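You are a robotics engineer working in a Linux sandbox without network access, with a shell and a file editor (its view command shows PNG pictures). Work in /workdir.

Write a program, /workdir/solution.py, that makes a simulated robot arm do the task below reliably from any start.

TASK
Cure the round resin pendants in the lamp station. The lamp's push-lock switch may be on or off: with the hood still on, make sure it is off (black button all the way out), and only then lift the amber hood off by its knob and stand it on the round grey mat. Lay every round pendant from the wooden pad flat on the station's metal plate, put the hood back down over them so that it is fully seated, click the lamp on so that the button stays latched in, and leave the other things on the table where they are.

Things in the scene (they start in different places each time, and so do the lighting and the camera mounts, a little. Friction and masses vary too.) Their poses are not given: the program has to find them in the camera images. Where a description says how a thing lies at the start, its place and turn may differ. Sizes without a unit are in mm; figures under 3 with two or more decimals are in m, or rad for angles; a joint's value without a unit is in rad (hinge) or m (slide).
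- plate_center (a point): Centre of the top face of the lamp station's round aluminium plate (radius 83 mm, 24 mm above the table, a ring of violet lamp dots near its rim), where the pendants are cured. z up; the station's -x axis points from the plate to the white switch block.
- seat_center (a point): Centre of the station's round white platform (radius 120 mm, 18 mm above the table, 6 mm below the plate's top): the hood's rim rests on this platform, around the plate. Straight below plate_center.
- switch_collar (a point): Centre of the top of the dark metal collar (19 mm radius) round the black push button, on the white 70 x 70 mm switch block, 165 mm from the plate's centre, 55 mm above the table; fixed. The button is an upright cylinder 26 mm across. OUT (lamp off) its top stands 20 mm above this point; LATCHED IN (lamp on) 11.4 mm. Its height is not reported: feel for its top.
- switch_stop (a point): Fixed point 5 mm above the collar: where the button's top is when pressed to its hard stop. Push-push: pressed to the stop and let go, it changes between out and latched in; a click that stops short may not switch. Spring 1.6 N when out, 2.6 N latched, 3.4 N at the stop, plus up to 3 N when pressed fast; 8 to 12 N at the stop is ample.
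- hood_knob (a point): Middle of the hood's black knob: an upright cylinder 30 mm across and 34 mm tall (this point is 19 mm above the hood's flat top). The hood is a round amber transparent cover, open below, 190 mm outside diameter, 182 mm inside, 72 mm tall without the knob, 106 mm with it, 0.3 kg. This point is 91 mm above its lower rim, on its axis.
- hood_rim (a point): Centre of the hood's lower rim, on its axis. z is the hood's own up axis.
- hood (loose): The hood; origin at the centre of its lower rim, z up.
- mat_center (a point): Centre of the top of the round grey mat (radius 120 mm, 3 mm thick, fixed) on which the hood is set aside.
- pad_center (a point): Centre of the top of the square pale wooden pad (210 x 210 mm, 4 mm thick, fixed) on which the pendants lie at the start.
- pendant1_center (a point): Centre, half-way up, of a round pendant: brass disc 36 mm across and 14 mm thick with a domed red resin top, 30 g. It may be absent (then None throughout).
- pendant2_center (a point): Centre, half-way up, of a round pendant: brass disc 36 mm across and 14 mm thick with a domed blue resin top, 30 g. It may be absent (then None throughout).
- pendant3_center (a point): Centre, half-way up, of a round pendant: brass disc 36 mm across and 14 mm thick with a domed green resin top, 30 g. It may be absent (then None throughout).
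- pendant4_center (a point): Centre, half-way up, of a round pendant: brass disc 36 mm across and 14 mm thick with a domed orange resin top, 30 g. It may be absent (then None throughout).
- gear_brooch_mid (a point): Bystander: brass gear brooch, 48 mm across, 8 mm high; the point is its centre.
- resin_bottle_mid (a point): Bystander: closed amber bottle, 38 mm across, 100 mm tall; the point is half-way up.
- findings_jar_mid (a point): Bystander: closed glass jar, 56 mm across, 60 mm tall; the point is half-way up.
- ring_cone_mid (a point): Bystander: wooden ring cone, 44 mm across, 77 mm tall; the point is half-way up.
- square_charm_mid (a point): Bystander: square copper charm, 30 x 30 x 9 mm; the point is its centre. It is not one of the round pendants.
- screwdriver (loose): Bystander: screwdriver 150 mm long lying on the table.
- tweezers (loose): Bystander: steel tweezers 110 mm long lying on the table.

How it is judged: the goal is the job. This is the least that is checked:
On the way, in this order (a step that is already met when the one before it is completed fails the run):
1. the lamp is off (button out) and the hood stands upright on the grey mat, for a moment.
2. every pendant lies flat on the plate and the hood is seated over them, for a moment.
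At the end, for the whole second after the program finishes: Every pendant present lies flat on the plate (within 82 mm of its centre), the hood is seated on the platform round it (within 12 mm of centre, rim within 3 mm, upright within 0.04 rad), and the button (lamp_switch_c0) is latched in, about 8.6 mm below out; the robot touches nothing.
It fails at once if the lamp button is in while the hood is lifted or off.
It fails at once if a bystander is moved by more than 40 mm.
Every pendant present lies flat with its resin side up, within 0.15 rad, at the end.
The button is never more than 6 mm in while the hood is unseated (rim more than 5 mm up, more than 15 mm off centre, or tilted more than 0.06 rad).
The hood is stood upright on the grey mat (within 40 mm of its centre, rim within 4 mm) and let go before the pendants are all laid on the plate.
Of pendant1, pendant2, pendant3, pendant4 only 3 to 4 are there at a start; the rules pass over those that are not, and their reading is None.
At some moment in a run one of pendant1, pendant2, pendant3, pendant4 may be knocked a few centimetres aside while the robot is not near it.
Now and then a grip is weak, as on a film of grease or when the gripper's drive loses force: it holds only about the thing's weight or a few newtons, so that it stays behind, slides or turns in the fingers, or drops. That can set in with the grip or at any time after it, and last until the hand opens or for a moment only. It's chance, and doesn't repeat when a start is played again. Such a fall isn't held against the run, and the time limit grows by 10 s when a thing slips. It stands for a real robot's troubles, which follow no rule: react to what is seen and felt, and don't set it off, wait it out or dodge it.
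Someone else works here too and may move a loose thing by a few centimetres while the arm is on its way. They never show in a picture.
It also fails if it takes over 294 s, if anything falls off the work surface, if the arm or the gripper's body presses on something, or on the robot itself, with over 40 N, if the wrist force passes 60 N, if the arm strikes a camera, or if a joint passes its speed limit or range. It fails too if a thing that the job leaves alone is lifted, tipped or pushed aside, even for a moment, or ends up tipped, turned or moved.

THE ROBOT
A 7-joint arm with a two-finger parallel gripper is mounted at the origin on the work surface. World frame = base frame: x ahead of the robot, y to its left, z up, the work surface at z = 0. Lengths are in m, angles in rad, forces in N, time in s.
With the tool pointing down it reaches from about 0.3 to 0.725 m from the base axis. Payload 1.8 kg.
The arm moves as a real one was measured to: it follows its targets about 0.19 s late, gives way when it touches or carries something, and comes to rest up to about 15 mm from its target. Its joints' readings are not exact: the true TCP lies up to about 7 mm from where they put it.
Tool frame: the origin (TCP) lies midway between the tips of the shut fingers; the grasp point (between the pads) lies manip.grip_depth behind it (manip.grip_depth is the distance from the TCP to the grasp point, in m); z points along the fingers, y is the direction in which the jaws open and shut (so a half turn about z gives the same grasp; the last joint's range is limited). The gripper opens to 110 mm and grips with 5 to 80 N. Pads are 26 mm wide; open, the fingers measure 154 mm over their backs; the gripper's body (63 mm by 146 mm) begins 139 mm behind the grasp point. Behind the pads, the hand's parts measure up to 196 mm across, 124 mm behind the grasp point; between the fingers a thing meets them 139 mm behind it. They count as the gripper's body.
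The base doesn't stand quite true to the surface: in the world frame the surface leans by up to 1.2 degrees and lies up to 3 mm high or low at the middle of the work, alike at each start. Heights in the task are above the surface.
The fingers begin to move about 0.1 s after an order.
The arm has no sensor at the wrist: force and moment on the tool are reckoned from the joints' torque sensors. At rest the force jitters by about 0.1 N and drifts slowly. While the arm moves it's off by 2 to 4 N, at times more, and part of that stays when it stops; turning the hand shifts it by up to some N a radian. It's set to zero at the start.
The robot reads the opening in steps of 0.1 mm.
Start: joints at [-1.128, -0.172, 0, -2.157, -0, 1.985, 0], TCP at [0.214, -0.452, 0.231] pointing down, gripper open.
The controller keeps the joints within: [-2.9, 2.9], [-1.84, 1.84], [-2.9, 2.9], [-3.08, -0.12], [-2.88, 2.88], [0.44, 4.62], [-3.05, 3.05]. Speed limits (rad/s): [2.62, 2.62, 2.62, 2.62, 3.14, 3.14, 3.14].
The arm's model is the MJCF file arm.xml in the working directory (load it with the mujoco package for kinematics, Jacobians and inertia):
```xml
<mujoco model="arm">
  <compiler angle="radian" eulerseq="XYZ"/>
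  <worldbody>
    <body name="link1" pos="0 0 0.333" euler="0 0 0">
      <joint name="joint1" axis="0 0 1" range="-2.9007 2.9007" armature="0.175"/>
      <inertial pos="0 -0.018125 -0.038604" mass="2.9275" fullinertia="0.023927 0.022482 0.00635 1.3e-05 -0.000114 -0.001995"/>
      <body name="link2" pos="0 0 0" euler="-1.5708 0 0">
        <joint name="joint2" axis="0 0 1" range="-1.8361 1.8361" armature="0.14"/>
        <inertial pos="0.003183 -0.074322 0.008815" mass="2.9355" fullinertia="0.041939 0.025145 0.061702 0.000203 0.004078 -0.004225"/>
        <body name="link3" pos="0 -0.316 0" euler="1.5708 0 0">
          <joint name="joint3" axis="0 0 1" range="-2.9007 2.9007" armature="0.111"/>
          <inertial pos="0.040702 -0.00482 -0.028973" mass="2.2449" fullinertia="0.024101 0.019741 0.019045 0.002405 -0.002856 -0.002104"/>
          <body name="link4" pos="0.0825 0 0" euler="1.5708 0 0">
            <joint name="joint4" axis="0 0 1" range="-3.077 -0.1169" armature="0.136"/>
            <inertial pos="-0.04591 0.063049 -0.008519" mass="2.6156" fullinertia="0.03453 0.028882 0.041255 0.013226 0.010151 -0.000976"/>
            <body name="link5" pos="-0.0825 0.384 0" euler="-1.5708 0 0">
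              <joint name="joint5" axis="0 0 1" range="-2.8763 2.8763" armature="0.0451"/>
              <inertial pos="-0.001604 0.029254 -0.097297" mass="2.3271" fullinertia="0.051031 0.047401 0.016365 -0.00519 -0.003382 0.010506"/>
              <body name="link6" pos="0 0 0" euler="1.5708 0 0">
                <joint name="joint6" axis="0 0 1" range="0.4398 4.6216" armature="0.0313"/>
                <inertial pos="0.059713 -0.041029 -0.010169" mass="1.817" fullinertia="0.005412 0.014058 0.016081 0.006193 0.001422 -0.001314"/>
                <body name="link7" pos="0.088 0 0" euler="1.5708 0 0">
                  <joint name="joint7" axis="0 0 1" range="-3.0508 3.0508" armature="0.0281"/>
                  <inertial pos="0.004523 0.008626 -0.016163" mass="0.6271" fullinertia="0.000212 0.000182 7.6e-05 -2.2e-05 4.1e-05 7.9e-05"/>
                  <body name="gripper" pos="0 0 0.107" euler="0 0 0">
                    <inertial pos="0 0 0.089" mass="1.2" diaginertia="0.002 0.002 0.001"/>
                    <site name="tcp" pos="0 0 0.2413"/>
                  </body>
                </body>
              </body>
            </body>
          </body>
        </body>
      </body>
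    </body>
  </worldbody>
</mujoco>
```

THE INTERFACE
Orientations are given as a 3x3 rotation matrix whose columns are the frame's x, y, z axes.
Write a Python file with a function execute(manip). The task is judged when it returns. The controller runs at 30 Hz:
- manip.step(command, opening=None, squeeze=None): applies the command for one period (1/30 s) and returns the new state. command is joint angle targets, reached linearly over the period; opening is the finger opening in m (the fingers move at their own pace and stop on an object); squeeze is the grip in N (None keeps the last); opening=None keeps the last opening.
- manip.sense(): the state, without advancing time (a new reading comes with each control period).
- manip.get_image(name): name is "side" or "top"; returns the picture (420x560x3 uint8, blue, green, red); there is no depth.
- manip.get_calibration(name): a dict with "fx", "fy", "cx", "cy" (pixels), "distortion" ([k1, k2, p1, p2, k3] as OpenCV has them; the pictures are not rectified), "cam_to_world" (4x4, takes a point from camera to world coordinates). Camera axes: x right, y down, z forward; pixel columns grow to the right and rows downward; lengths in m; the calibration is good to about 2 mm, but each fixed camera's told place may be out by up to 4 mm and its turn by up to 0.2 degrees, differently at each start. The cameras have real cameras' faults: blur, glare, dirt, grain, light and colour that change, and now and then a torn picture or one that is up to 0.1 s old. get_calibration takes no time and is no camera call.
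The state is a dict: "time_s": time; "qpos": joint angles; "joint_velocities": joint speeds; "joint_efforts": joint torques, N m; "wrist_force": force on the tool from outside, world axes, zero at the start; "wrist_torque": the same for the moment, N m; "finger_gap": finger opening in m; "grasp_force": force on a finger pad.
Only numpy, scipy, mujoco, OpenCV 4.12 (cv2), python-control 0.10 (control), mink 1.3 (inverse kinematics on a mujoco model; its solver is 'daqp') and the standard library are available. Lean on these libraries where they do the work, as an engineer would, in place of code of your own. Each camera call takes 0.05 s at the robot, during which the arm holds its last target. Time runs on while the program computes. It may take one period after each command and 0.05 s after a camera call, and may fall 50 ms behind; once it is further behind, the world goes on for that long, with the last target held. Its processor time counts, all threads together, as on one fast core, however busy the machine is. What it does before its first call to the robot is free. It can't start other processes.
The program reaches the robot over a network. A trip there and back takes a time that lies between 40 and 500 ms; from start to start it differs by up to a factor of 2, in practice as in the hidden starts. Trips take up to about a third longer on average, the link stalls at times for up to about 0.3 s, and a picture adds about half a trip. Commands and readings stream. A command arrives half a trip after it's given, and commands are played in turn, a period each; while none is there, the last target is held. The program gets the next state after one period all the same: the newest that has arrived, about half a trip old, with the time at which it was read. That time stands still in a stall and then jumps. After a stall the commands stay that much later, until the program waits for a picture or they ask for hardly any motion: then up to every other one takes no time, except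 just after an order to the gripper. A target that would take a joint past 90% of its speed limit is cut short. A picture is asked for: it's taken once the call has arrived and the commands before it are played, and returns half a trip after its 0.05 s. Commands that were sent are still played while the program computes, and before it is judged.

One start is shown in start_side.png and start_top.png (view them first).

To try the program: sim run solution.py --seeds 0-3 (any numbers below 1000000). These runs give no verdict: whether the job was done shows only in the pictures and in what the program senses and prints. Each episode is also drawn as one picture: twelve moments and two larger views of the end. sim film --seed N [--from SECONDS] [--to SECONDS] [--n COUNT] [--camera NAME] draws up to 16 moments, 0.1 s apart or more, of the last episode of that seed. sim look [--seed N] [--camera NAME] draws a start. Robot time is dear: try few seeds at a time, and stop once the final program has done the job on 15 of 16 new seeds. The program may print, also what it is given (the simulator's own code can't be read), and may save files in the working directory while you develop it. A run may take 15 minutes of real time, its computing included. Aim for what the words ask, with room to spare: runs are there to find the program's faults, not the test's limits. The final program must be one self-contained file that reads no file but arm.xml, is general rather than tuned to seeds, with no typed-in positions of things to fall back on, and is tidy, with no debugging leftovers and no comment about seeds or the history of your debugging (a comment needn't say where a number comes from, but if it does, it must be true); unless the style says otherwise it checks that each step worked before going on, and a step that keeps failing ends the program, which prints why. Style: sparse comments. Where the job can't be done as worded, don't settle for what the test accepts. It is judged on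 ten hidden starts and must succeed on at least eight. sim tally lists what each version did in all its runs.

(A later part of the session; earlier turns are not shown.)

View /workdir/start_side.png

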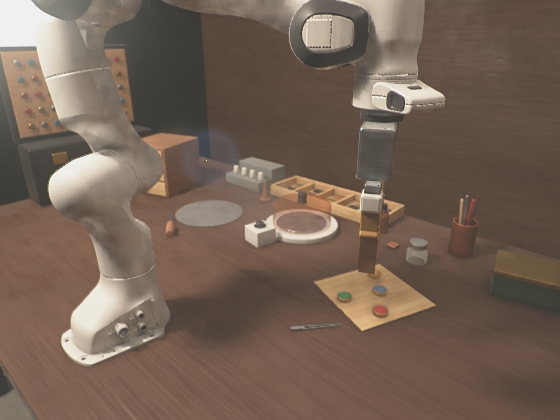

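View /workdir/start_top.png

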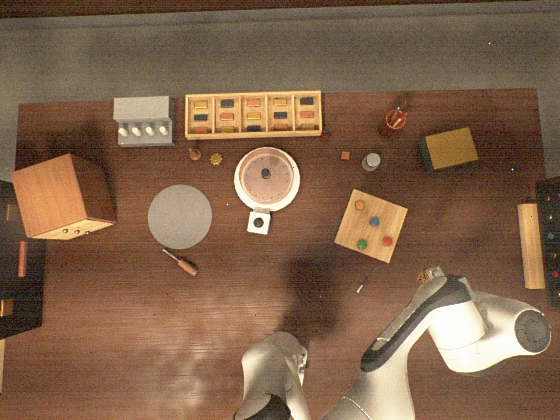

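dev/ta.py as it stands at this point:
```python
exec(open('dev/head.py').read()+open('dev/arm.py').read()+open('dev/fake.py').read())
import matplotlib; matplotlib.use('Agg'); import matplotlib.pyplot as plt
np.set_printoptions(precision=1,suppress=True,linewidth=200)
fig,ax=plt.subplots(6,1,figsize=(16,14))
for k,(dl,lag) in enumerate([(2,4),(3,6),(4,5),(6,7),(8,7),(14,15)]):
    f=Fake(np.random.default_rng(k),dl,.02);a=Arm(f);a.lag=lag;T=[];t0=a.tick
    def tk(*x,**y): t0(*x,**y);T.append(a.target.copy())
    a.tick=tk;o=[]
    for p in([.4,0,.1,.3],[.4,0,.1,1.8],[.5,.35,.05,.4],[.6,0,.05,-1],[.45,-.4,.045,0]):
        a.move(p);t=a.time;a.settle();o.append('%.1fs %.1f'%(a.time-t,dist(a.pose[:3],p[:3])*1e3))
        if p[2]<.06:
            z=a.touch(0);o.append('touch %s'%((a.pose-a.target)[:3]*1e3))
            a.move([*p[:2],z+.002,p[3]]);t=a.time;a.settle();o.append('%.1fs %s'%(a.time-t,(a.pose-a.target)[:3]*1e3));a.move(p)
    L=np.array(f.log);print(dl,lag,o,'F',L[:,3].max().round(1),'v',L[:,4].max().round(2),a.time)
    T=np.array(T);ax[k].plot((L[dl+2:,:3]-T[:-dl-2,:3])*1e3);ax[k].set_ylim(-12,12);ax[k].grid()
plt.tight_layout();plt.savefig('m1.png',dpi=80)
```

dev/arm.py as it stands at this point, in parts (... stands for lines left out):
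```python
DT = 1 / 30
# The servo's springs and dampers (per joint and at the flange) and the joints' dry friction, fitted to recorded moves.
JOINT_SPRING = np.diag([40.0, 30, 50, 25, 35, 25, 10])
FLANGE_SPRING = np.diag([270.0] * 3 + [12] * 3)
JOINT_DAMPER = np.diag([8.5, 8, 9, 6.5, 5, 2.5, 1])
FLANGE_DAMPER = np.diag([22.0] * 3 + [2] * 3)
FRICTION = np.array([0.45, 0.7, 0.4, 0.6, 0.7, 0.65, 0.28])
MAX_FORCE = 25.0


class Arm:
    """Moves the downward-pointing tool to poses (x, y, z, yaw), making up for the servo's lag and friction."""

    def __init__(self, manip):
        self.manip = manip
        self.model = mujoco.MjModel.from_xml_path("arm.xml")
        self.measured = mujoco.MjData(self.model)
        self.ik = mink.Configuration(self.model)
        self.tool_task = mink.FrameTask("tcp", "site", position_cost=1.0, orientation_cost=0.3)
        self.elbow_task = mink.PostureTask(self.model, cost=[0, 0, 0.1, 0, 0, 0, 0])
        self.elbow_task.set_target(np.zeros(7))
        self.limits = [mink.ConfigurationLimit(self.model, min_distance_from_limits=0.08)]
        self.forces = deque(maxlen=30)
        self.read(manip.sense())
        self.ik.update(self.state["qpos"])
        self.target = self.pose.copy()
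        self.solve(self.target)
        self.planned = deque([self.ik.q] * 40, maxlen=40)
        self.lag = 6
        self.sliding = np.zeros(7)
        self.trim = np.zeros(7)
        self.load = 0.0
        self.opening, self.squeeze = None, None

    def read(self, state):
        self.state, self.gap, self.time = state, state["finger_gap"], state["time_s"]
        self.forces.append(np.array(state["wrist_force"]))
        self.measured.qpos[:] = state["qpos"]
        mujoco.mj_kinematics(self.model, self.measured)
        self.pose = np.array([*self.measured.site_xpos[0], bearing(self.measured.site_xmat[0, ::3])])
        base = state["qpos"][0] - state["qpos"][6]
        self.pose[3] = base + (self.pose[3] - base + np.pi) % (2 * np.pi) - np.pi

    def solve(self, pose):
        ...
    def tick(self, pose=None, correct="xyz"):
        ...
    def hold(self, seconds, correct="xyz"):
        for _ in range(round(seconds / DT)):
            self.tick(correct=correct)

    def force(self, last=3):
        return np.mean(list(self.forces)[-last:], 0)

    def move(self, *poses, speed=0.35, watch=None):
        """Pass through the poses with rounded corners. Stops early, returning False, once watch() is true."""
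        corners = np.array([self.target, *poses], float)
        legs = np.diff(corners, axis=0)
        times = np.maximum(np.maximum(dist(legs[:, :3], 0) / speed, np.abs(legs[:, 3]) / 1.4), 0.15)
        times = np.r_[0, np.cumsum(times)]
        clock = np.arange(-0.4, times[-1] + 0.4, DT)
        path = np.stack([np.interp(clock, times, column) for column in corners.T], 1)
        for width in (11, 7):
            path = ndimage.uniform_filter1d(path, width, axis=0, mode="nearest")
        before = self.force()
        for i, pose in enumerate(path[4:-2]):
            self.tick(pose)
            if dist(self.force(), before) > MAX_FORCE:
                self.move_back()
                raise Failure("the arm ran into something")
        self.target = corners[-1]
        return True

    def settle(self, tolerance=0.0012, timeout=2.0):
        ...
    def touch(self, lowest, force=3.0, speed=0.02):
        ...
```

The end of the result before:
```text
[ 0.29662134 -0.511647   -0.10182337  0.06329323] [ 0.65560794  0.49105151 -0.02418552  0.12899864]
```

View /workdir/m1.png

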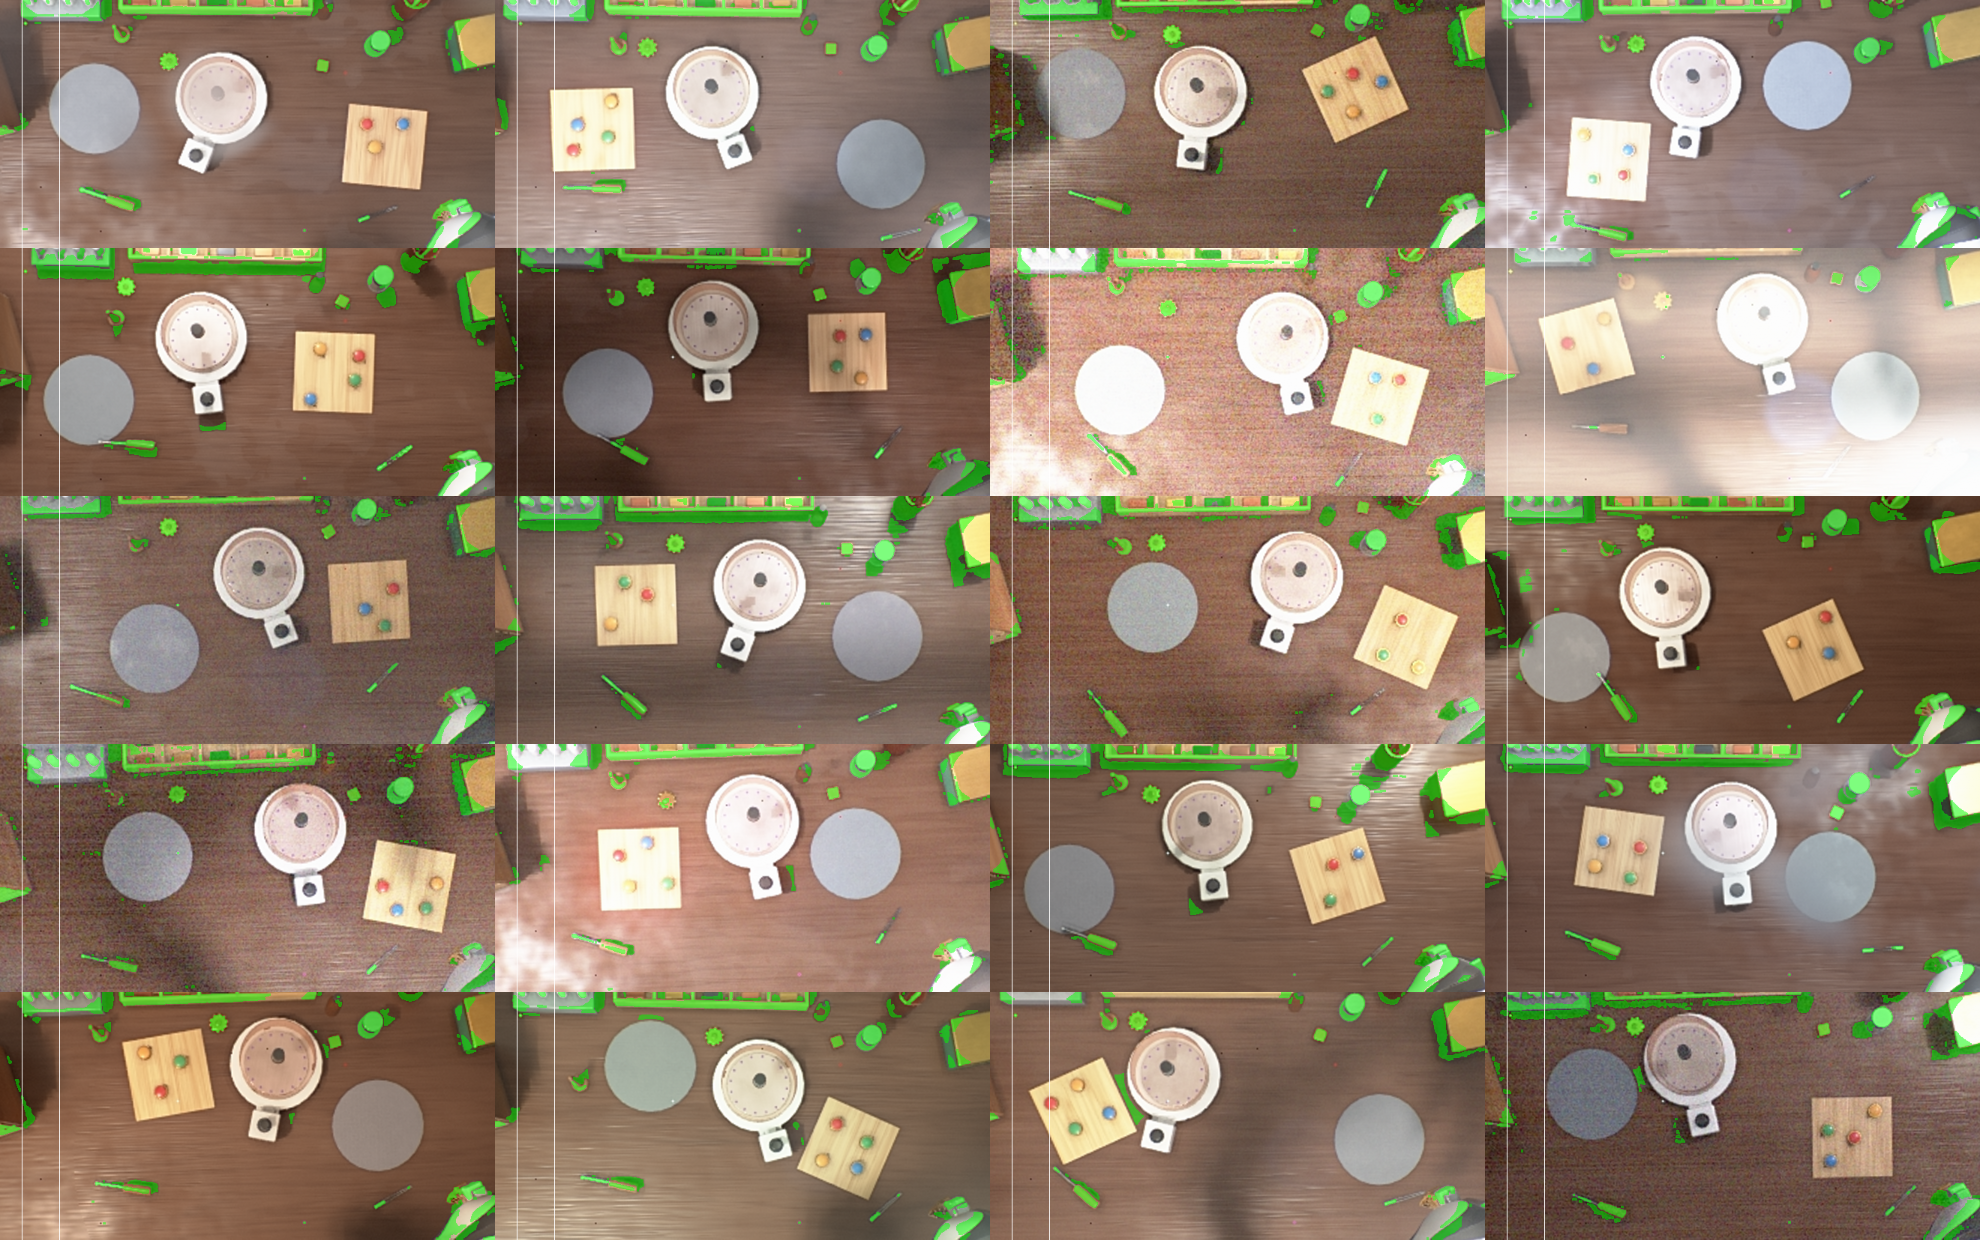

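```bash
cd /workdir; python3 - <<'E'
s=open('dev/arm.py').read()
s=s[:s.index("    def move(self")]+'''    def move(self, *poses, speed=0.35, carrying=False):
        """Pass through the poses with rounded corners. Raises Slip when what is carried is lost."""
        corners = np.array([self.target, *poses], float)
        legs = np.diff(corners, axis=0)
        turns = np.maximum(np.abs(legs[:, 3]), np.abs(legs[:, 3] - np.diff(bearing(corners.T))))
        times = np.r_[0, np.cumsum(np.maximum(np.maximum(dist(legs[:, :3], 0) / speed, turns / 1.4), DT))]
        clock = np.arange(-0.3, times[-1] + 0.3, DT)
        path = np.stack([np.interp(clock, times, column) for column in corners.T], 1)
        for width in (11, 7):
            path = ndimage.uniform_filter1d(path, width, axis=0, mode="nearest")
        before = self.force()
        for pose in [*path[1:-1], corners[-1]]:
            self.tick(pose)
            if dist(self.force(), before) > MAX_FORCE:
                self.tick(self.pose, correct=None)
                raise Failure("the arm ran into something")
            if carrying:
                self.check_grip()

    def at_height(self, z):
        return [*self.target[:2], z, self.target[3]]

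    def settle(self, tolerance=0.0015):
        self.hold(self.lag * DT)
        self.wait(lambda: dist(self.pose[:3], self.target[:3]) < tolerance, 2.0, "xyz")

    def wait(self, done, timeout, correct=None):
        """Hold until done() has been true for three fresh readings running."""
        count = 0
        for _ in range(round(timeout / DT) + self.lag):
            before = self.time
            self.tick(correct=correct)
            count = count + (self.time > before) if done() else 0
            if count == 3:
                return True
        return False

    def descend(self, lowest, speed, met):
        """Go straight down until met(). Returns the height there, or None if nothing was met."""
        pose, overrun, rate = self.target.copy(), 0, 0.0
        while overrun < self.lag + 15:
            rate = min(rate + speed / 6, speed)
            pose[2] = max(pose[2] - rate * DT, lowest)
            overrun += pose[2] == lowest
            self.tick(pose, correct="xy")
            if met():
                return self.pose[2]
        return None

    def feel(self, lowest, speed=0.025):
        """Lower the empty fingers until a tip touches something."""
        before = self.force(10)[2]
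        return self.descend(lowest, speed, lambda: self.pad_force > 0.3 or self.force()[2] - before > 5)

    def press(self, lowest, force, speed=0.025):
        """Go down until the tool is stopped and pushes with this force."""
        before, heights = self.force(10)[2], deque(maxlen=4)

        def met():
            heights.append(self.pose[2])
            push = self.force()[2] - before
            return push > force + 4 or (push > force and np.ptp(heights) < 0.0006)

        return self.descend(lowest, speed, met)

    def open(self, width):
        self.opening = width
        self.wait(lambda: abs(self.gap - width) < 0.002, 1.5)

    def close_on(self, width, squeeze):
        """Close gently and give way sideways to what is held. True if it is as wide as expected."""
        self.squeeze = squeeze
        for self.opening in np.arange(self.gap, width - 0.008, -0.08 * DT):
            self.tick(correct=None)
        self.opening = 0.0
        gaps = deque(maxlen=3)

        def stopped():
            gaps.append(self.gap)
            return np.ptp(gaps) < 0.0003 and (self.pad_force > 0.8 * squeeze or self.gap < 0.002)

        self.wait(stopped, 1.2)
        self.target[:2] = self.pose[:2]
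        self.held_gap = self.gap
        return -0.003 < self.gap + FINGER_GIVE * self.pad_force - width < 0.003

    def check_grip(self):
        if self.gap < self.held_gap - 0.008:
            raise Slip

    def picture(self, count=3):
        """The median of several top pictures; how long they take tells how late the readings come."""
        pictures, times = [], []
        for _ in range(count):
            pictures.append(self.manip.get_image("top"))
            times.append(self.manip.sense()["time_s"])
        trip = (np.diff(times).min() - 0.05) / 1.5
        self.lag = int(np.clip(round(trip / DT) + 2, 4, 18))
        return np.median(pictures, 0).astype(np.float32)
'''
s=s.replace('''MAX_FORCE = 25.0
''','''FINGER_GIVE = 0.00024  # m of finger gap lost per N of grip
MAX_FORCE = 25.0


class Slip(Exception):
    pass
''')
s=s.replace('''self.state, self.gap, self.time = state, state["finger_gap"], state["time_s"]''','''self.state, self.time = state, state["time_s"]
        self.gap, self.pad_force = state["finger_gap"], state["grasp_force"]''')
s=s.replace("self.opening, self.squeeze = None, None","self.opening, self.squeeze, self.held_gap = None, None, 0.0")
open('dev/arm.py','w').write(s)
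E
cat > dev/task.py <<'E'

# ---------------------------------------------------------------- planning

def room(taken):
    """Distance from each cell to the nearest taken one, negative inside."""
    outside, inside = (cv2.distanceTransform(m.astype(np.uint8), cv2.DIST_L2, 5) for m in (~taken, taken))
    return (outside - inside) * CELL


def wrist_yaw(xy, yaw):
    """Of the two yaws that give the same grasp, the one that keeps the last joint near its middle."""
    return bearing(xy) + (yaw - bearing(xy) + np.pi / 2) % np.pi - np.pi / 2


def quarter_turn(xy, yaw):
    return wrist_yaw(xy, yaw + np.pi / 2)


def finger_room(space, xy, yaws, opening):
    """For each yaw, how much room the fingertips have round a pendant at xy."""
    across, along = np.meshgrid(np.linspace(-0.5, 0.5, 5) * FINGER_WIDTH,
                                np.outer([-1, 1], np.linspace(PENDANT_D / 2 + 0.003, opening / 2 + 0.008, 4)))
    points = (unit(yaws).T[:, None] * across.reshape(-1, 1) + unit(yaws + np.pi / 2).T[:, None] * along.reshape(-1, 1))
    return sample(space, xy + points).min(1)


def detour(start, goal, space, wanted):
    """The point to pass on the way, so as to keep the wanted room without going far round."""
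    aside = unit(bearing(goal - start) + np.pi / 2)
    vias = [start + (goal - start) * u + aside * d for d in np.linspace(-0.12, 0.12, 25) for u in (0.25, 0.5, 0.75)]

    def cost(via):
        route = np.vstack([np.linspace(start, via, 30), np.linspace(via, goal, 30)])
        steps = dist(route[1:], route[:-1])
        return steps @ (1 + 300 * np.maximum(wanted - sample(space, route[1:]), 0))

    return min((via for via in vias if 0.32 < dist(via, 0) < 0.7), key=cost, default=(start + goal) / 2)


# ---------------------------------------------------------------- the job

TRAVEL_Z = 0.155
HOOD_CARRY_Z = 0.115
PENDANT_CARRY_Z = 0.055
SLOT_R, ON_PLATE_R = 0.042, 0.060
TRIES = 4


class Job:
    """Places are kept as the top camera sees them; pose() turns them into the arm's own coordinates."""

    def __init__(self, manip):
        self.arm = Arm(manip)
        self.calibration = manip.get_calibration("top")
        self.offset = np.zeros(3)
        self.seated_z = None
        self.levels = {}

    def say(self, text):
        print(f"{self.arm.time:6.1f} s  {text}")

    def pose(self, xy, z, yaw):
        return np.array([*(np.array([*xy, z]) + self.offset), yaw])

    def rise(self):
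        return self.arm.at_height(max(self.arm.target[2], TRAVEL_Z + self.offset[2]))

    def go_above(self, xy, z, yaw, opening):
        self.arm.opening = opening
        self.arm.move(self.rise(), self.pose(xy, max(z, TRAVEL_Z), yaw), self.pose(xy, z, yaw))
        self.arm.settle(0.002)

    # ------------------------------------------------------------ looking

    def survey(self):
        for _ in range(TRIES):
            picture = self.arm.picture(5)
            self.layout = layout = find_layout(lambda z: Plan(picture, self.calibration, z))
            if layout is None:
                continue
            self.clutter = find_clutter(Plan(picture, self.calibration, PAD_Z), layout)
            discs = coloured_discs(Plan(picture, self.calibration, PAD_Z + PENDANT_H), True)
            self.decoys = [layout.switch] + [d.xy for d in discs
                                             if layout.off_pad(d.xy) > 0.02 and dist(d.xy, layout.seat) > SEAT_R]
            self.pendants, self.hood = {}, layout.seat
            self.read_pendants(picture)
            self.read_hood(picture)
            if len(self.pendants) >= 3:
                return self.say(f"pendants found: {', '.join(self.pendants)}")
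        raise Failure("the station, the mat, the pad and the pendants are not all to be seen")

    def look(self):
        away = -0.2 * np.sign(self.layout.pad[1])
        self.arm.move(self.rise(), self.pose(0.3 * unit(away), TRAVEL_Z, away))
        self.arm.hold(0.2)
        picture = self.arm.picture()
        self.read_hood(picture)
        self.read_pendants(picture)

    def at_true_height(self, xy, assumed, z):
        eye = np.asarray(self.calibration["cam_to_world"])[:3, 3]
        return eye[:2] + (xy - eye[:2]) * (eye[2] - z) / (eye[2] - assumed)

    def ground(self, xy):
        layout, r = self.layout, dist(xy, self.layout.seat)
        return np.select([r < PLATE_R, r < SEAT_R, layout.off_pad(xy) < 0, dist(xy, layout.mat) < MAT_R],
                         [PLATE_Z, SEAT_Z, PAD_Z, MAT_Z], 0.0)

    def read_pendants(self, picture):
        layout, z = self.layout, PAD_Z + PENDANT_H
        near = dist(GRID, nearest_on_segment(GRID, layout.pad, layout.seat)) < 0.22
        discs = [d for d in coloured_discs(Plan(picture, self.calibration, z), near)
                 if d.score > 0.25 and dist(d.xy, self.decoys).min() > 0.02]
        for disc in discs:
            disc.xy = self.at_true_height(disc.xy, z, self.ground(disc.xy) + PENDANT_H)
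            if layout.off_pad(disc.xy) < -0.02:
                self.pendants.setdefault(disc.colour, disc.xy)
        self.unseen = []
        for name, last in self.pendants.items():
            best = max((d for d in discs if d.colour == name), default=None,
                       key=lambda d: d.score - min(dist(d.xy, last), 0.15))
            if best is None:
                self.unseen.append(name)
            else:
                self.pendants[name] = best.xy

    def read_hood(self, picture):
        layout, z = self.layout, SEAT_Z + HOOD_H + KNOB_H / 2
        plan = Plan(picture, self.calibration, z)
        near = dist(GRID, nearest_on_segment(GRID, layout.mat, layout.seat)) < 0.1
        near &= dist(GRID, self.at_true_height(layout.switch, COLLAR_Z, z)) > 0.04
        dark = plan.dark_spots(KNOB_D / 2)
        score = np.maximum(dark, 0) * np.maximum(plan.circles(KNOB_D / 2 + 0.001), 0)
        found = peaks(score, 3, 0.02, near)
        print("        knob", [(np.round(xy, 4), round(v, 3)) for xy, v in found])
        self.hood_seen = bool(found) and found[0][1] > 0.03
        if self.hood_seen:
            xy = max(peaks(dark, 1, 0, dist(GRID, found[0][0]) < 0.008), default=found[0])[0]
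            base = SEAT_Z if dist(xy, layout.seat) < SEAT_R else MAT_Z
            self.hood = self.at_true_height(xy, z, z - SEAT_Z + base)

    # ------------------------------------------------------------ the switch

    def locate_switch(self):
        """Pinch the button both ways and touch its collar; this also ties the camera's coordinates to the arm's."""
        arm, switch = self.arm, self.layout.switch
        self.switch_yaw = yaw = bearing(self.layout.seat - switch)
        for _ in range(TRIES):
            self.go_above(switch, COLLAR_Z + 0.02, yaw, 0.06)
            block = arm.feel(COLLAR_Z - 0.025)
            if block is None:
                continue
            pinched = []
            for turn in (yaw, quarter_turn(switch, yaw)):
                arm.move([*arm.target[:2], block + 0.007, turn])
                arm.settle()
                pinched.append(arm.close_on(BUTTON_D, 15))
                centre = arm.pose[:2].copy()
                arm.open(0.06 if turn == yaw else BUTTON_D + 0.005)
            print("        switch", pinched, centre - switch, block)
            self.offset[:2] = centre - switch
            if not all(pinched):
                continue
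            arm.settle()
            collar = arm.feel(block - 0.005, 0.015)
            if collar is not None and collar < block + 0.005:
                self.offset[2], self.switch_yaw = collar - COLLAR_Z, turn
                return self.say(f"switch felt {np.round(self.offset * 1000, 1)} mm from where it was seen")
        raise Failure("the fingers do not find the switch")

    def button_height(self):
        """Feel for the button's top, without going deep enough to click it."""
        arm, collar = self.arm, COLLAR_Z + self.offset[2]
        arm.move(arm.at_height(collar + BUTTON_OUT + 0.007), speed=0.08)
        arm.open(0.0)
        arm.settle(0.002)
        top = arm.feel(collar + BUTTON_IN - 0.003, 0.015)
        return np.inf if top is None else top - collar

    def set_lamp(self, on):
        arm, collar = self.arm, COLLAR_Z + self.offset[2]
        for _ in range(TRIES + 1):
            height = self.button_height()
            self.say(f"button top {height * 1000:.1f} mm above the collar")
            if abs(height - (BUTTON_IN if on else BUTTON_OUT)) < 0.003:
                arm.move(arm.at_height(collar + BUTTON_OUT + 0.015))
                return self.say(f"lamp is {'on' if on else 'off'}")
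            if abs(height - (BUTTON_OUT if on else BUTTON_IN)) < 0.003:
                arm.press(collar - 0.02, 9.0)
                arm.hold(0.2, correct=None)
        raise Failure(f"the lamp will not switch {'on' if on else 'off'}")

    # ------------------------------------------------------------ the hood

    def take_hood(self, centred):
        """Grip the knob; centred first pinches it crosswise, which puts it in the middle of the pads."""
        arm, yaw = self.arm, self.hood_yaw()
        self.go_above(self.hood, self.ground(self.hood) + HOOD_H + KNOB_H + 0.02,
                      quarter_turn(self.hood, yaw) if centred else yaw, 0.075)
        top = arm.feel(HOOD_H - 0.025, 0.035)
        if top is None:
            return False
        if self.seated_z is None:
            self.seated_z = top
        arm.move(arm.at_height(top + 0.003))
        if centred:
            arm.settle(0.002)
            arm.close_on(KNOB_D, 15)
            arm.open(0.06)
            arm.move([*arm.target[:3], yaw])
        arm.settle(0.002)
        held = arm.close_on(KNOB_D, 35)
        print("        hood grip", held, arm.gap, arm.pad_force, top - self.offset[2], arm.pose[:2] - self.offset[:2] - self.hood)
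        return held

    def hood_yaw(self):
        return (bearing(self.layout.seat) + bearing(self.layout.mat)) / 2

    def carry_hood(self, goal, base):
        """Stand the held hood at goal and let go. Returns the height at which its top is felt there."""
        arm, yaw = self.arm, self.hood_yaw()
        via = detour(self.hood, goal, dist(GRID, self.layout.switch), HOOD_R + 0.035)
        arm.load = HOOD_WEIGHT
        arm.move(arm.at_height(arm.target[2] + 0.02), speed=0.08, carrying=True)
        arm.move(*(self.pose(xy, HOOD_CARRY_Z + HOOD_H, yaw) for xy in (arm.target[:2] - self.offset[:2], via, goal)),
                 self.pose(goal, base + HOOD_H + KNOB_H + 0.008, yaw), speed=0.2, carrying=True)
        arm.settle(0.0012)
        arm.check_grip()
        down = arm.press(base + HOOD_H - 0.025, HOOD_WEIGHT + 2)
        arm.load = 0.0
        arm.check_grip()
        arm.move(arm.at_height(arm.pose[2]))
        print("        hood down", down, self.seated_z, arm.pose[:2] - self.offset[:2] - goal)
        arm.open(0.075)
        self.hood = goal
        arm.move(arm.at_height(arm.pose[2] + 0.004))
        return arm.feel(base + HOOD_H - 0.025, 0.015)

    def move_hood(self, goal, base, centred):
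        """One try at moving the hood, followed by a look. Returns the felt height of its top, or None."""
        top = None
        try:
            if self.take_hood(centred):
                top = self.carry_hood(goal, base)
            else:
                self.say("missed the knob")
        except Slip:
            self.say("the hood slipped from the fingers")
        self.arm.load = 0.0
        self.arm.open(0.075)
        self.look()
        return top

    def hood_to_mat(self):
        mat = self.layout.mat
        space = room(self.clutter)
        spots = GRID[dist(GRID, mat) < 0.018]
        goal = spots[np.argmax(np.minimum(sample(space, spots), MAT_R + 0.005) - 0.3 * dist(spots, mat))]
        for attempt in range(TRIES):
            top = self.move_hood(goal, MAT_Z, centred=attempt > 0)
            if top is not None and abs(top - self.offset[2] - MAT_Z - HOOD_H) < 0.016 and dist(self.hood, mat) < 0.03:
                return self.say(f"hood stands on the mat, {dist(self.hood, mat) * 1000:.0f} mm from its centre")
        raise Failure("the hood could not be stood on the mat")

    def seat_hood(self):
        """One try. True if the hood's top is as low as it was at the start and its knob is over the plate's centre."""
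        seat = self.layout.seat
        top = self.move_hood(self.seat_aim, SEAT_Z, centred=True)
        if top is None:
            return False
        high, aside = top - self.seated_z, dist(self.hood, seat)
        self.say(f"hood down {aside * 1000:.1f} mm off centre and {high * 1000:.1f} mm above its seat")
        if abs(high) < 0.0018 and aside < 0.011:
            return True
        if aside < 0.02:
            self.seat_aim = self.seat_aim + seat - self.hood
        return False

    # ------------------------------------------------------------ the pendants

    def tall_things(self):
        layout = self.layout
        axis = unit(bearing(layout.seat - layout.switch))
        block = np.abs((GRID - layout.switch) @ np.array([axis, [-axis[1], axis[0]]]).T).max(-1) < BLOCK_SIDE / 2
        return block | (dist(GRID, self.hood) < HOOD_R)

    def other_pendants(self, name):
        others = [dist(GRID, xy) < PENDANT_D / 2 for other, xy in self.pendants.items() if other != name]
        return np.any(others, 0)

    def astray(self):
        """The pendants that do not lie well inside the plate, each on its own."""
        return [name for name, xy in self.pendants.items()
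                if dist(xy, self.layout.seat) > ON_PLATE_R
                or any(dist(xy, other) < PENDANT_D - 0.005 for other in self.pendants.values() if other is not xy)]

    def plan_pick(self, name):
        """Returns (room for the fingers, yaw, opening)."""
        xy = self.pendants[name]
        taken = self.clutter | self.other_pendants(name) | (self.ground(GRID) > self.ground(xy) + 0.005)
        space = np.minimum(room(taken), room(self.tall_things()) - 0.012)
        yaws = bearing(xy) + np.linspace(-np.pi / 2, np.pi / 2, 36, endpoint=False)
        hand_ends = xy + 0.1 * unit(np.array([yaws + np.pi / 2, yaws - np.pi / 2])).transpose(1, 2, 0)
        hand = np.minimum(sample(room(self.clutter), hand_ends).min(0), 0.04)
        for opening in (0.062, 0.054, 0.046):
            fingers = finger_room(space, xy, yaws, opening)
            best = np.argmax(np.minimum(fingers, 0.025) + 0.1 * hand - 0.002 * np.abs(yaws - bearing(xy)))
            if fingers[best] > 0.006:
                break
        return fingers[best], yaws[best], opening

    def plan_place(self, name):
        """Returns (xy, yaw) of a free place: one of four slots if it can be, the far ones first."""
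        seat, toward = self.layout.seat, bearing(self.layout.pad - self.layout.seat)
        space = room(self.other_pendants(name))
        slots = seat + SLOT_R * unit(toward + np.radians([135, -135, 45, -45])).T
        spare = [seat + r * unit(a) for r in (0, 0.025, 0.048) for a in np.linspace(0, 2 * np.pi, 24, endpoint=False)]
        yaws = bearing(seat) + np.linspace(-np.pi / 2, np.pi / 2, 24, endpoint=False)
        options = []
        for i, xy in enumerate([*slots, *spare]):
            fingers = finger_room(space, xy, yaws, 0.048)
            best = np.argmax(np.minimum(fingers, 0.016) - 0.002 * np.abs(yaws - self.arm.target[3]))
            free = min(fingers[best], sample(space, xy) - PENDANT_D / 2, 0.008)
            options.append((free - 0.0005 * min(i, 4), xy, yaws[best]))
        return max(options, key=lambda o: o[0])[1:]

    def move_pendant(self, name):
        arm, xy = self.arm, self.pendants[name]
        _, yaw, opening = self.plan_pick(name)
        ground = float(self.ground(xy))
        self.go_above(xy, ground + PENDANT_H + 0.018, yaw, opening)
        floor = arm.feel(ground - 0.025)
        if floor is None:
            return self.say(f"felt no ground beside the {name} pendant")
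        arm.move(arm.at_height(floor + 0.0015))
        held = arm.close_on(PENDANT_D, 15)
        print("        pick", name, held, arm.gap, arm.pad_force, floor - ground - self.offset[2], arm.pose[2] - floor, arm.pose[:2] - self.offset[:2] - xy, _, opening)
        if not held:
            arm.open(opening)
            return self.say(f"missed the {name} pendant")

        goal, goal_yaw = self.plan_place(name)
        via = detour(xy, goal, room(self.clutter | self.tall_things()), 0.05)
        z = PENDANT_CARRY_Z + max(floor - ground - self.offset[2], 0)
        try:
            arm.move(arm.at_height(z + self.offset[2]), speed=0.12, carrying=True)
            arm.move(self.pose(via, z, (yaw + goal_yaw) / 2), self.pose(goal, PENDANT_CARRY_Z, goal_yaw),
                     speed=0.2, carrying=True)
            arm.settle(0.002)
            arm.check_grip()
            down = arm.press(PLATE_Z - 0.02, 3.0)
            arm.check_grip()
            arm.move(arm.at_height(arm.pose[2]))
            print("        place", down - self.offset[2] - PLATE_Z, arm.pose[:2] - self.offset[:2] - goal)
            self.pendants[name] = goal
        except Slip:
            self.say(f"the {name} pendant slipped from the fingers")
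            arm.move(arm.at_height(arm.target[2] + 0.03))
        arm.open(0.048)
        arm.move(arm.at_height(arm.target[2] + 0.025), speed=0.1)

    def pendants_to_plate(self):
        tries = dict.fromkeys(self.pendants, 0)
        blind = 0
        while self.astray() or self.unseen:
            todo = [name for name in self.astray() if name not in self.unseen]
            if todo:
                name = min(todo, key=lambda n: dist(self.pendants[n], self.layout.seat) + (self.plan_pick(n)[0] < 0.004))
                tries[name] = tries.get(name, 0) + 1
                if tries[name] > TRIES:
                    raise Failure(f"the {name} pendant could not be laid on the plate")
                self.move_pendant(name)
            else:
                blind += 1
                if blind > TRIES:
                    raise Failure(f"no resin top to be seen of: {', '.join(self.unseen)} (turned over, or hidden)")
            expected = dict(self.pendants)
            self.look()
            print("        seen", {n: np.round((xy - expected.get(n, xy)) * 1000, 1) for n, xy in self.pendants.items()}, self.unseen)
        self.say("every pendant lies on the plate")

    # ------------------------------------------------------------ all of it

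    def run(self):
        self.survey()
        self.locate_switch()
        self.set_lamp(on=False)
        self.hood_to_mat()
        self.seat_aim = self.layout.seat
        for _ in range(TRIES):
            self.pendants_to_plate()
            if self.seat_hood() and not self.astray():
                break
        else:
            raise Failure("the hood could not be seated over the pendants")
        self.go_above(self.layout.switch, COLLAR_Z + BUTTON_OUT + 0.015, self.switch_yaw, 0.0)
        self.set_lamp(on=True)
        self.look()
        self.say("done")


def execute(manip):
    job = Job(manip)
    try:
        job.run()
    except Failure as why:
        job.say(f"stopped: {why}")
E
cat > dev/rec.py <<'E'


_execute = execute
class _Rec:
    def __init__(s,m): s.m=m;s.log=[];s.ims=[];s.n=0;s.grip_depth=m.grip_depth
    def sense(s): return s.m.sense()
    def get_calibration(s,n): return s.m.get_calibration(n)
    def step(s,*a):
        st=s.m.step(*a);s.log.append((a,st));return st
    def get_image(s,n):
        if not s.ims or s.m.sense()['time_s']-s.ims[-1][0]>2.5:
            s.ims.append((s.m.sense()['time_s'],'side',s.m.get_image('side')))
        im=s.m.get_image(n);s.ims.append((s.m.sense()['time_s'],n,im));return im
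def execute(manip):
    import pickle
    np.set_printoptions(precision=4,suppress=True,legacy='1.25')
    r=_Rec(manip);cal={n:manip.get_calibration(n) for n in('top','side')}
    f='data/r_%d.pkl'%(abs(cal['top']['cam_to_world'][0,3])*1e6);print(f)
    try:_execute(r)
    finally: pickle.dump((cal,r.log,r.ims),open(f,'wb'))
E
cat > dev/build.sh <<'E'
cd /workdir; cat dev/head.py dev/vis.py dev/arm.py dev/task.py > dev/all.py; cat dev/all.py dev/rec.py > dev/recorded.py
E
sh dev/build.sh; time sim run dev/recorded.py --seeds 0
```

```text
seed 0: ran (71.73 s, 4.03 s of it while the program computed)
  peaks (forces smoothed over 0.04 s; joint_speed as a share of its limit): {'wrist_N': 9.88, 'joint_speed': 0.47}; upsets: ['pendant1 knocked at 46.3 s']
  printed:
    data/r_356730.pkl
            knob [(array([0.5524, 0.0684]), 0.111), (array([0.4581, 0.1564]), 0.047), (array([0.5598, 0.4897]), 0.039)]
       0.0 s  pendants found: blue, red, orange
            switch [True, True] [ 0.0054 -0.0003] 0.05461025757164792
      14.9 s  switch felt [ 5.4 -0.3  1.8] mm from where it was seen
      17.3 s  button top 20.4 mm above the collar
      17.9 s  lamp is off
            hood grip False 0.027263 34.99957567197271 0.09028611163648081 [-0.     -0.0002]
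      25.0 s  missed the knob
            knob [(array([0.5522, 0.069 ]), 0.106), (array([0.4581, 0.1563]), 0.044), (array([0.5599, 0.4903]), 0.039)]
            hood grip False 0.026167 34.99967125186231 0.090870688146133 [ 0.0007 -0.0001]
      38.9 s  missed the knob
            knob [(array([0.5529, 0.0701]), 0.105), (array([0.4585, 0.156 ]), 0.038), (array([0.56  , 0.4897]), 0.037)]
            hood grip False 0.026167 34.999756380566396 0.09052225427027921 [0.0009 0.    ]
      53.5 s  missed the knob
            knob [(array([0.5527, 0.0715]), 0.109), (array([0.56, 0.49]), 0.042), (array([0.4575, 0.1568]), 0.04)]
            hood grip False 0.026167 34.99943137750961 0.09024934543419819 [ 0.0015 -0.0003]
      66.8 s  missed the knob
            knob [(array([0.5531, 0.0719]), 0.11), (array([0.4576, 0.1563]), 0.041), (array([0.56  , 0.4899]), 0.039)]
      69.1 s  stopped: the hood could not be stood on the mat
seed 0 drawn, picture: /workdir/pics/film_3_0.png
1 run

real	1m37.164s
user	0m0.039s
sys	0m0.005s
```

```bash
cd /workdir; python3 - <<'E'
s=open('dev/arm.py').read()
s=s.replace("FINGER_GIVE = 0.00024  # m of finger gap lost per N of grip","FINGER_GIVE = 0.004  # the gap reads up to this much less than the width of what is gripped")
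s=s.replace("return -0.003 < self.gap + FINGER_GIVE * self.pad_force - width < 0.003","return -FINGER_GIVE - 0.002 < self.gap - width < 0.002")
open('dev/arm.py','w').write(s)
E
sh dev/build.sh; time sim run dev/recorded.py --seeds 0
```

```text
seed 0: ran (124.42 s, 6.97 s of it while the program computed)
  peaks (forces smoothed over 0.04 s; joint_speed as a share of its limit): {'wrist_N': 11.21, 'joint_speed': 0.52}; upsets: ['pendant1 knocked at 56.0 s']
  printed:
    data/r_356730.pkl
            knob [(array([0.5524, 0.0684]), 0.111), (array([0.4581, 0.1564]), 0.047), (array([0.5598, 0.4897]), 0.039)]
       0.0 s  pendants found: blue, red, orange
            switch [True, True] [ 0.0055 -0.0003] 0.05461062188042304
      15.0 s  switch felt [ 5.5 -0.3  1.9] mm from where it was seen
      17.5 s  button top 19.9 mm above the collar
      18.1 s  lamp is off
            hood grip True 0.027263 34.9995235435199 0.08965903237060774 [ 0.0002 -0.0002]
            hood down 0.08391684820218412 0.0915566286150386 [ 0.0001 -0.0005]
            knob [(array([0.5249, 0.3964]), 0.228), (array([0.548 , 0.3356]), 0.051), (array([0.4575, 0.1564]), 0.038)]
      39.0 s  hood stands on the mat, 5 mm from its centre
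            pick red True 0.033428 15.18582323918963 -0.005894108493283746 4.758638090288092e-05 [0.0008 0.0006] 0.026113188 0.062
            place 0.0005266444890015265 [-0.0004  0.0004]
            knob [(array([0.5249, 0.3965]), 0.23), (array([0.5484, 0.3354]), 0.052), (array([0.5125, 0.0908]), 0.049)]
            seen {'blue': array([-0.5,  0.1]), 'red': array([-70.7,  11.7]), 'orange': array([0. , 0.4])} []
            pick orange True 0.033291 15.07388537065708 -0.006566736343966168 0.00030562978565770726 [0.0007 0.0004] 0.06413632 0.062
            place 0.005035473262221479 [ 0.0014 -0.0005]
            knob [(array([0.5248, 0.3963]), 0.233), (array([0.5484, 0.3353]), 0.053), (array([0.5125, 0.091 ]), 0.053)]
            seen {'blue': array([-0.,  0.]), 'red': array([0., 0.]), 'orange': array([ 4.2, -2.1])} []
            pick blue True 0.032605999999999996 14.944312221341534 -0.007451871379568254 7.21318964088391e-05 [0.0004 0.0003] 0.15463115 0.062
            place -0.0009315963940541017 [0.0047 0.0008]
            knob [(array([0.5249, 0.3965]), 0.233), (array([0.5675, 0.0203]), 0.118), (array([0.5127, 0.0909]), 0.071)]
            seen {'blue': array([ 3.7, -4.2]), 'red': array([0.2, 0.1]), 'orange': array([-0.4,  1. ])} []
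      92.8 s  every pendant lies on the plate
            hood grip True 0.026167 34.992428236291744 0.0799231152310694 [0.0007 0.0007]
            hood down 0.09424023137567811 0.0915566286150386 [0.0001 0.0001]
            knob [(array([0.5661, 0.0226]), 0.153), (array([0.5536, 0.0686]), 0.094), (array([0.5127, 0.091 ]), 0.049)]
     114.3 s  hood down 46.6 mm off centre and 0.3 mm above its seat
            knob [(array([0.5661, 0.0226]), 0.154), (array([0.5535, 0.0686]), 0.093), (array([0.5125, 0.091 ]), 0.05)]
            seen {'blue': array([0., 0.]), 'red': array([-0.,  0.]), 'orange': array([0. , 0.5])} ['blue']
            knob [(array([0.566 , 0.0226]), 0.154), (array([0.5536, 0.0686]), 0.094), (array([0.5127, 0.0908]), 0.049)]
            seen {'blue': array([0., 0.]), 'red': array([ 0.1, -0.2]), 'orange': array([ 0. , -0.5])} ['blue']
            knob [(array([0.5661, 0.0226]), 0.154), (array([0.5535, 0.0686]), 0.093), (array([0.5125, 0.091 ]), 0.049)]
            seen {'blue': array([0., 0.]), 'red': array([-0.1,  0.1]), 'orange': array([0.1, 0.6])} ['blue']
            knob [(array([0.5661, 0.0226]), 0.155), (array([0.5536, 0.0686]), 0.094), (array([0.5126, 0.0909]), 0.05)]
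            seen {'blue': array([0., 0.]), 'red': array([-0.,  0.]), 'orange': array([ 0. , -0.5])} ['blue']
     121.6 s  stopped: no resin top to be seen of: blue (turned over, or hidden)
seed 0 drawn, picture: /workdir/pics/film_4_0.png
1 run

real	2m57.567s
user	0m0.050s
sys	0m0.001s
```

```bash
cd /workdir; cat > dev/show.py <<'E'
import pickle,sys,numpy as np,cv2
cal,log,ims=pickle.load(open(sys.argv[1],'rb'))
G=[]
for t,n,im in ims:
    if n=='side': G.append([t,im,[]])
    else: G[-1][2].append(im)
sel=[int(x) for x in sys.argv[2:]] or range(len(G))
out=[]
for k in sel:
    t,s,T=G[k];T=np.median(T[:3],0).astype('u1')
    v=cv2.resize(np.hstack([T[120:310,100:450],s[150:340,140:470]]),None,fx=1.45,fy=1.45,interpolation=cv2.INTER_CUBIC);cv2.putText(v,'%d %.0fs'%(k,t),(5,20),0,.7,(0,255,255),2);out.append(v)
out+=[out[0]*0]*(len(out)%2)
cv2.imwrite('m1.png',np.vstack([np.hstack(out[i:i+2]) for i in range(0,len(out),2)]))
E
python3 dev/show.py data/r_356730.pkl
```

View /workdir/m1.png

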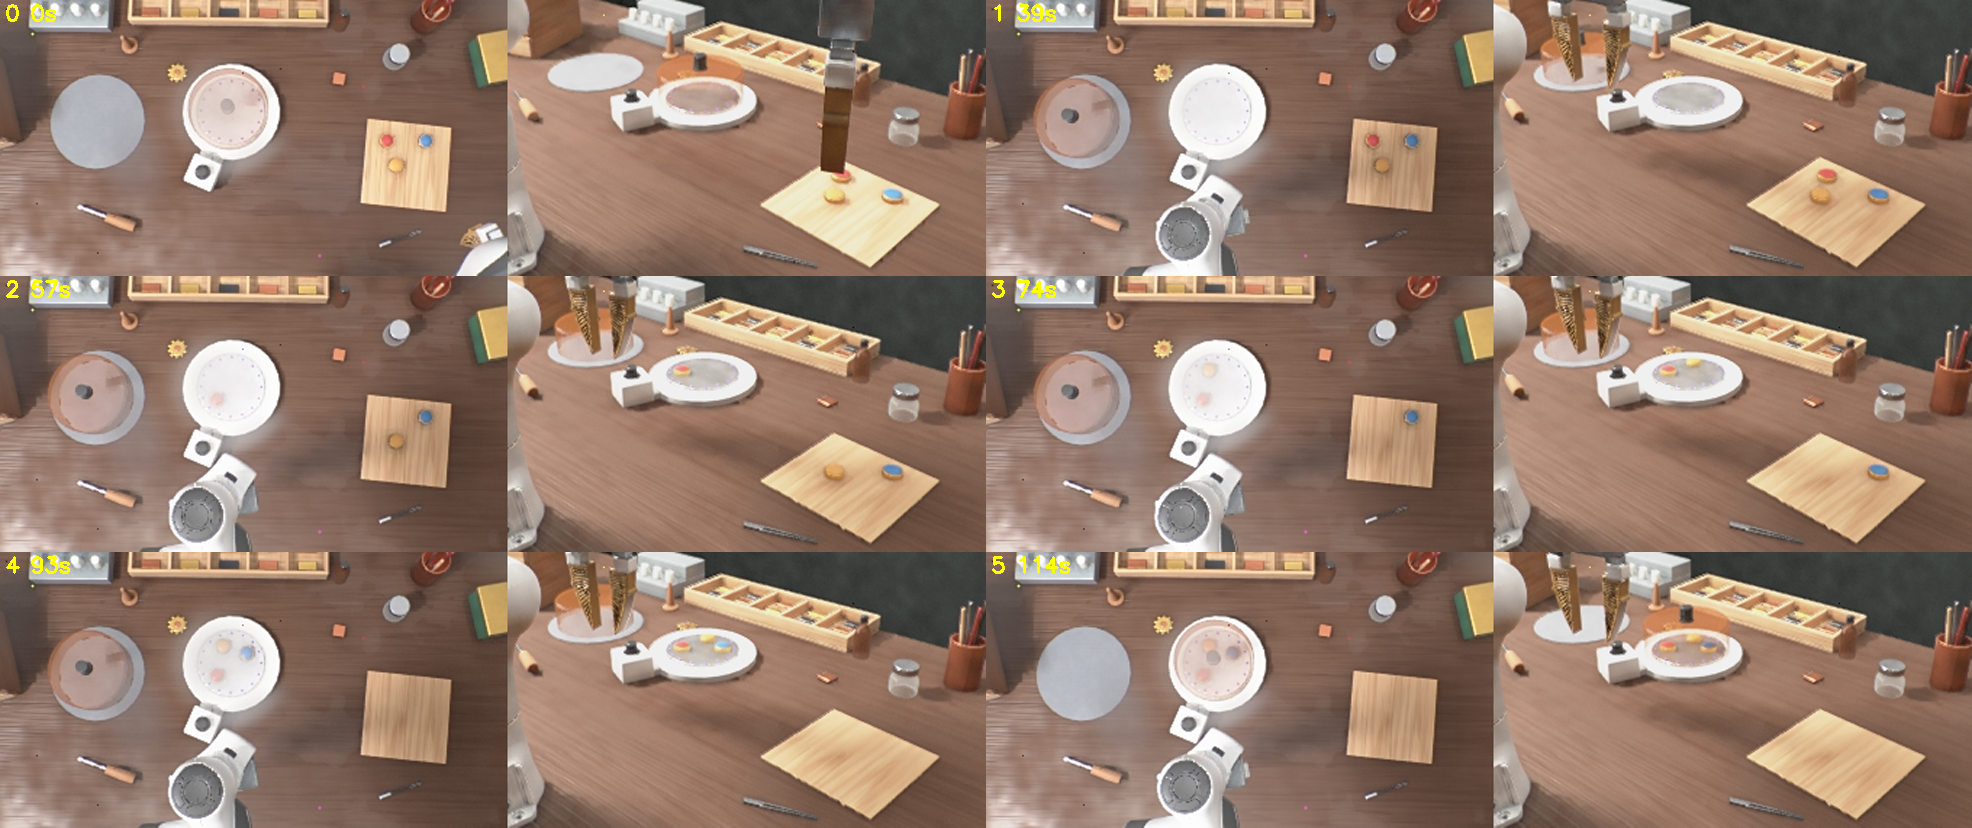

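```bash
cd /workdir; cat > dev/plot.py <<'E'
import pickle,sys,numpy as np,mujoco
import matplotlib; matplotlib.use('Agg'); import matplotlib.pyplot as plt
cal,log,ims=pickle.load(open(sys.argv[1],'rb'));t0,t1=map(float,sys.argv[2:4])
m=mujoco.MjModel.from_xml_path('arm.xml');d=mujoco.MjData(m)
log=[l for l in log if t0<l[1]['time_s']<t1]
def fk(q): d.qpos[:]=q;mujoco.mj_kinematics(m,d);return np.r_[d.site_xpos[0],d.site_xmat[0][[2,5]]]
t=np.array([l[1]['time_s'] for l in log]);P=np.array([fk(l[1]['qpos']) for l in log]);C=np.array([fk(l[0][0]) for l in log])
fig,a=plt.subplots(5,1,figsize=(18,13),sharex=True)
a[0].plot(t,P[:,2]*1e3,t,C[:,2]*1e3);a[1].plot(t,P[:,:2]*1e3);a[2].plot(t,[l[1]['wrist_force'] for l in log])
a[3].plot(t,[l[1]['finger_gap']*1e3 for l in log],t,[l[1]['grasp_force'] for l in log]);a[4].plot(t,P[:,3:])
for x in a:x.grid()
plt.tight_layout();plt.savefig('m2.png',dpi=90)
E
python3 dev/plot.py data/r_356730.pkl 57 114
```

View /workdir/m2.png

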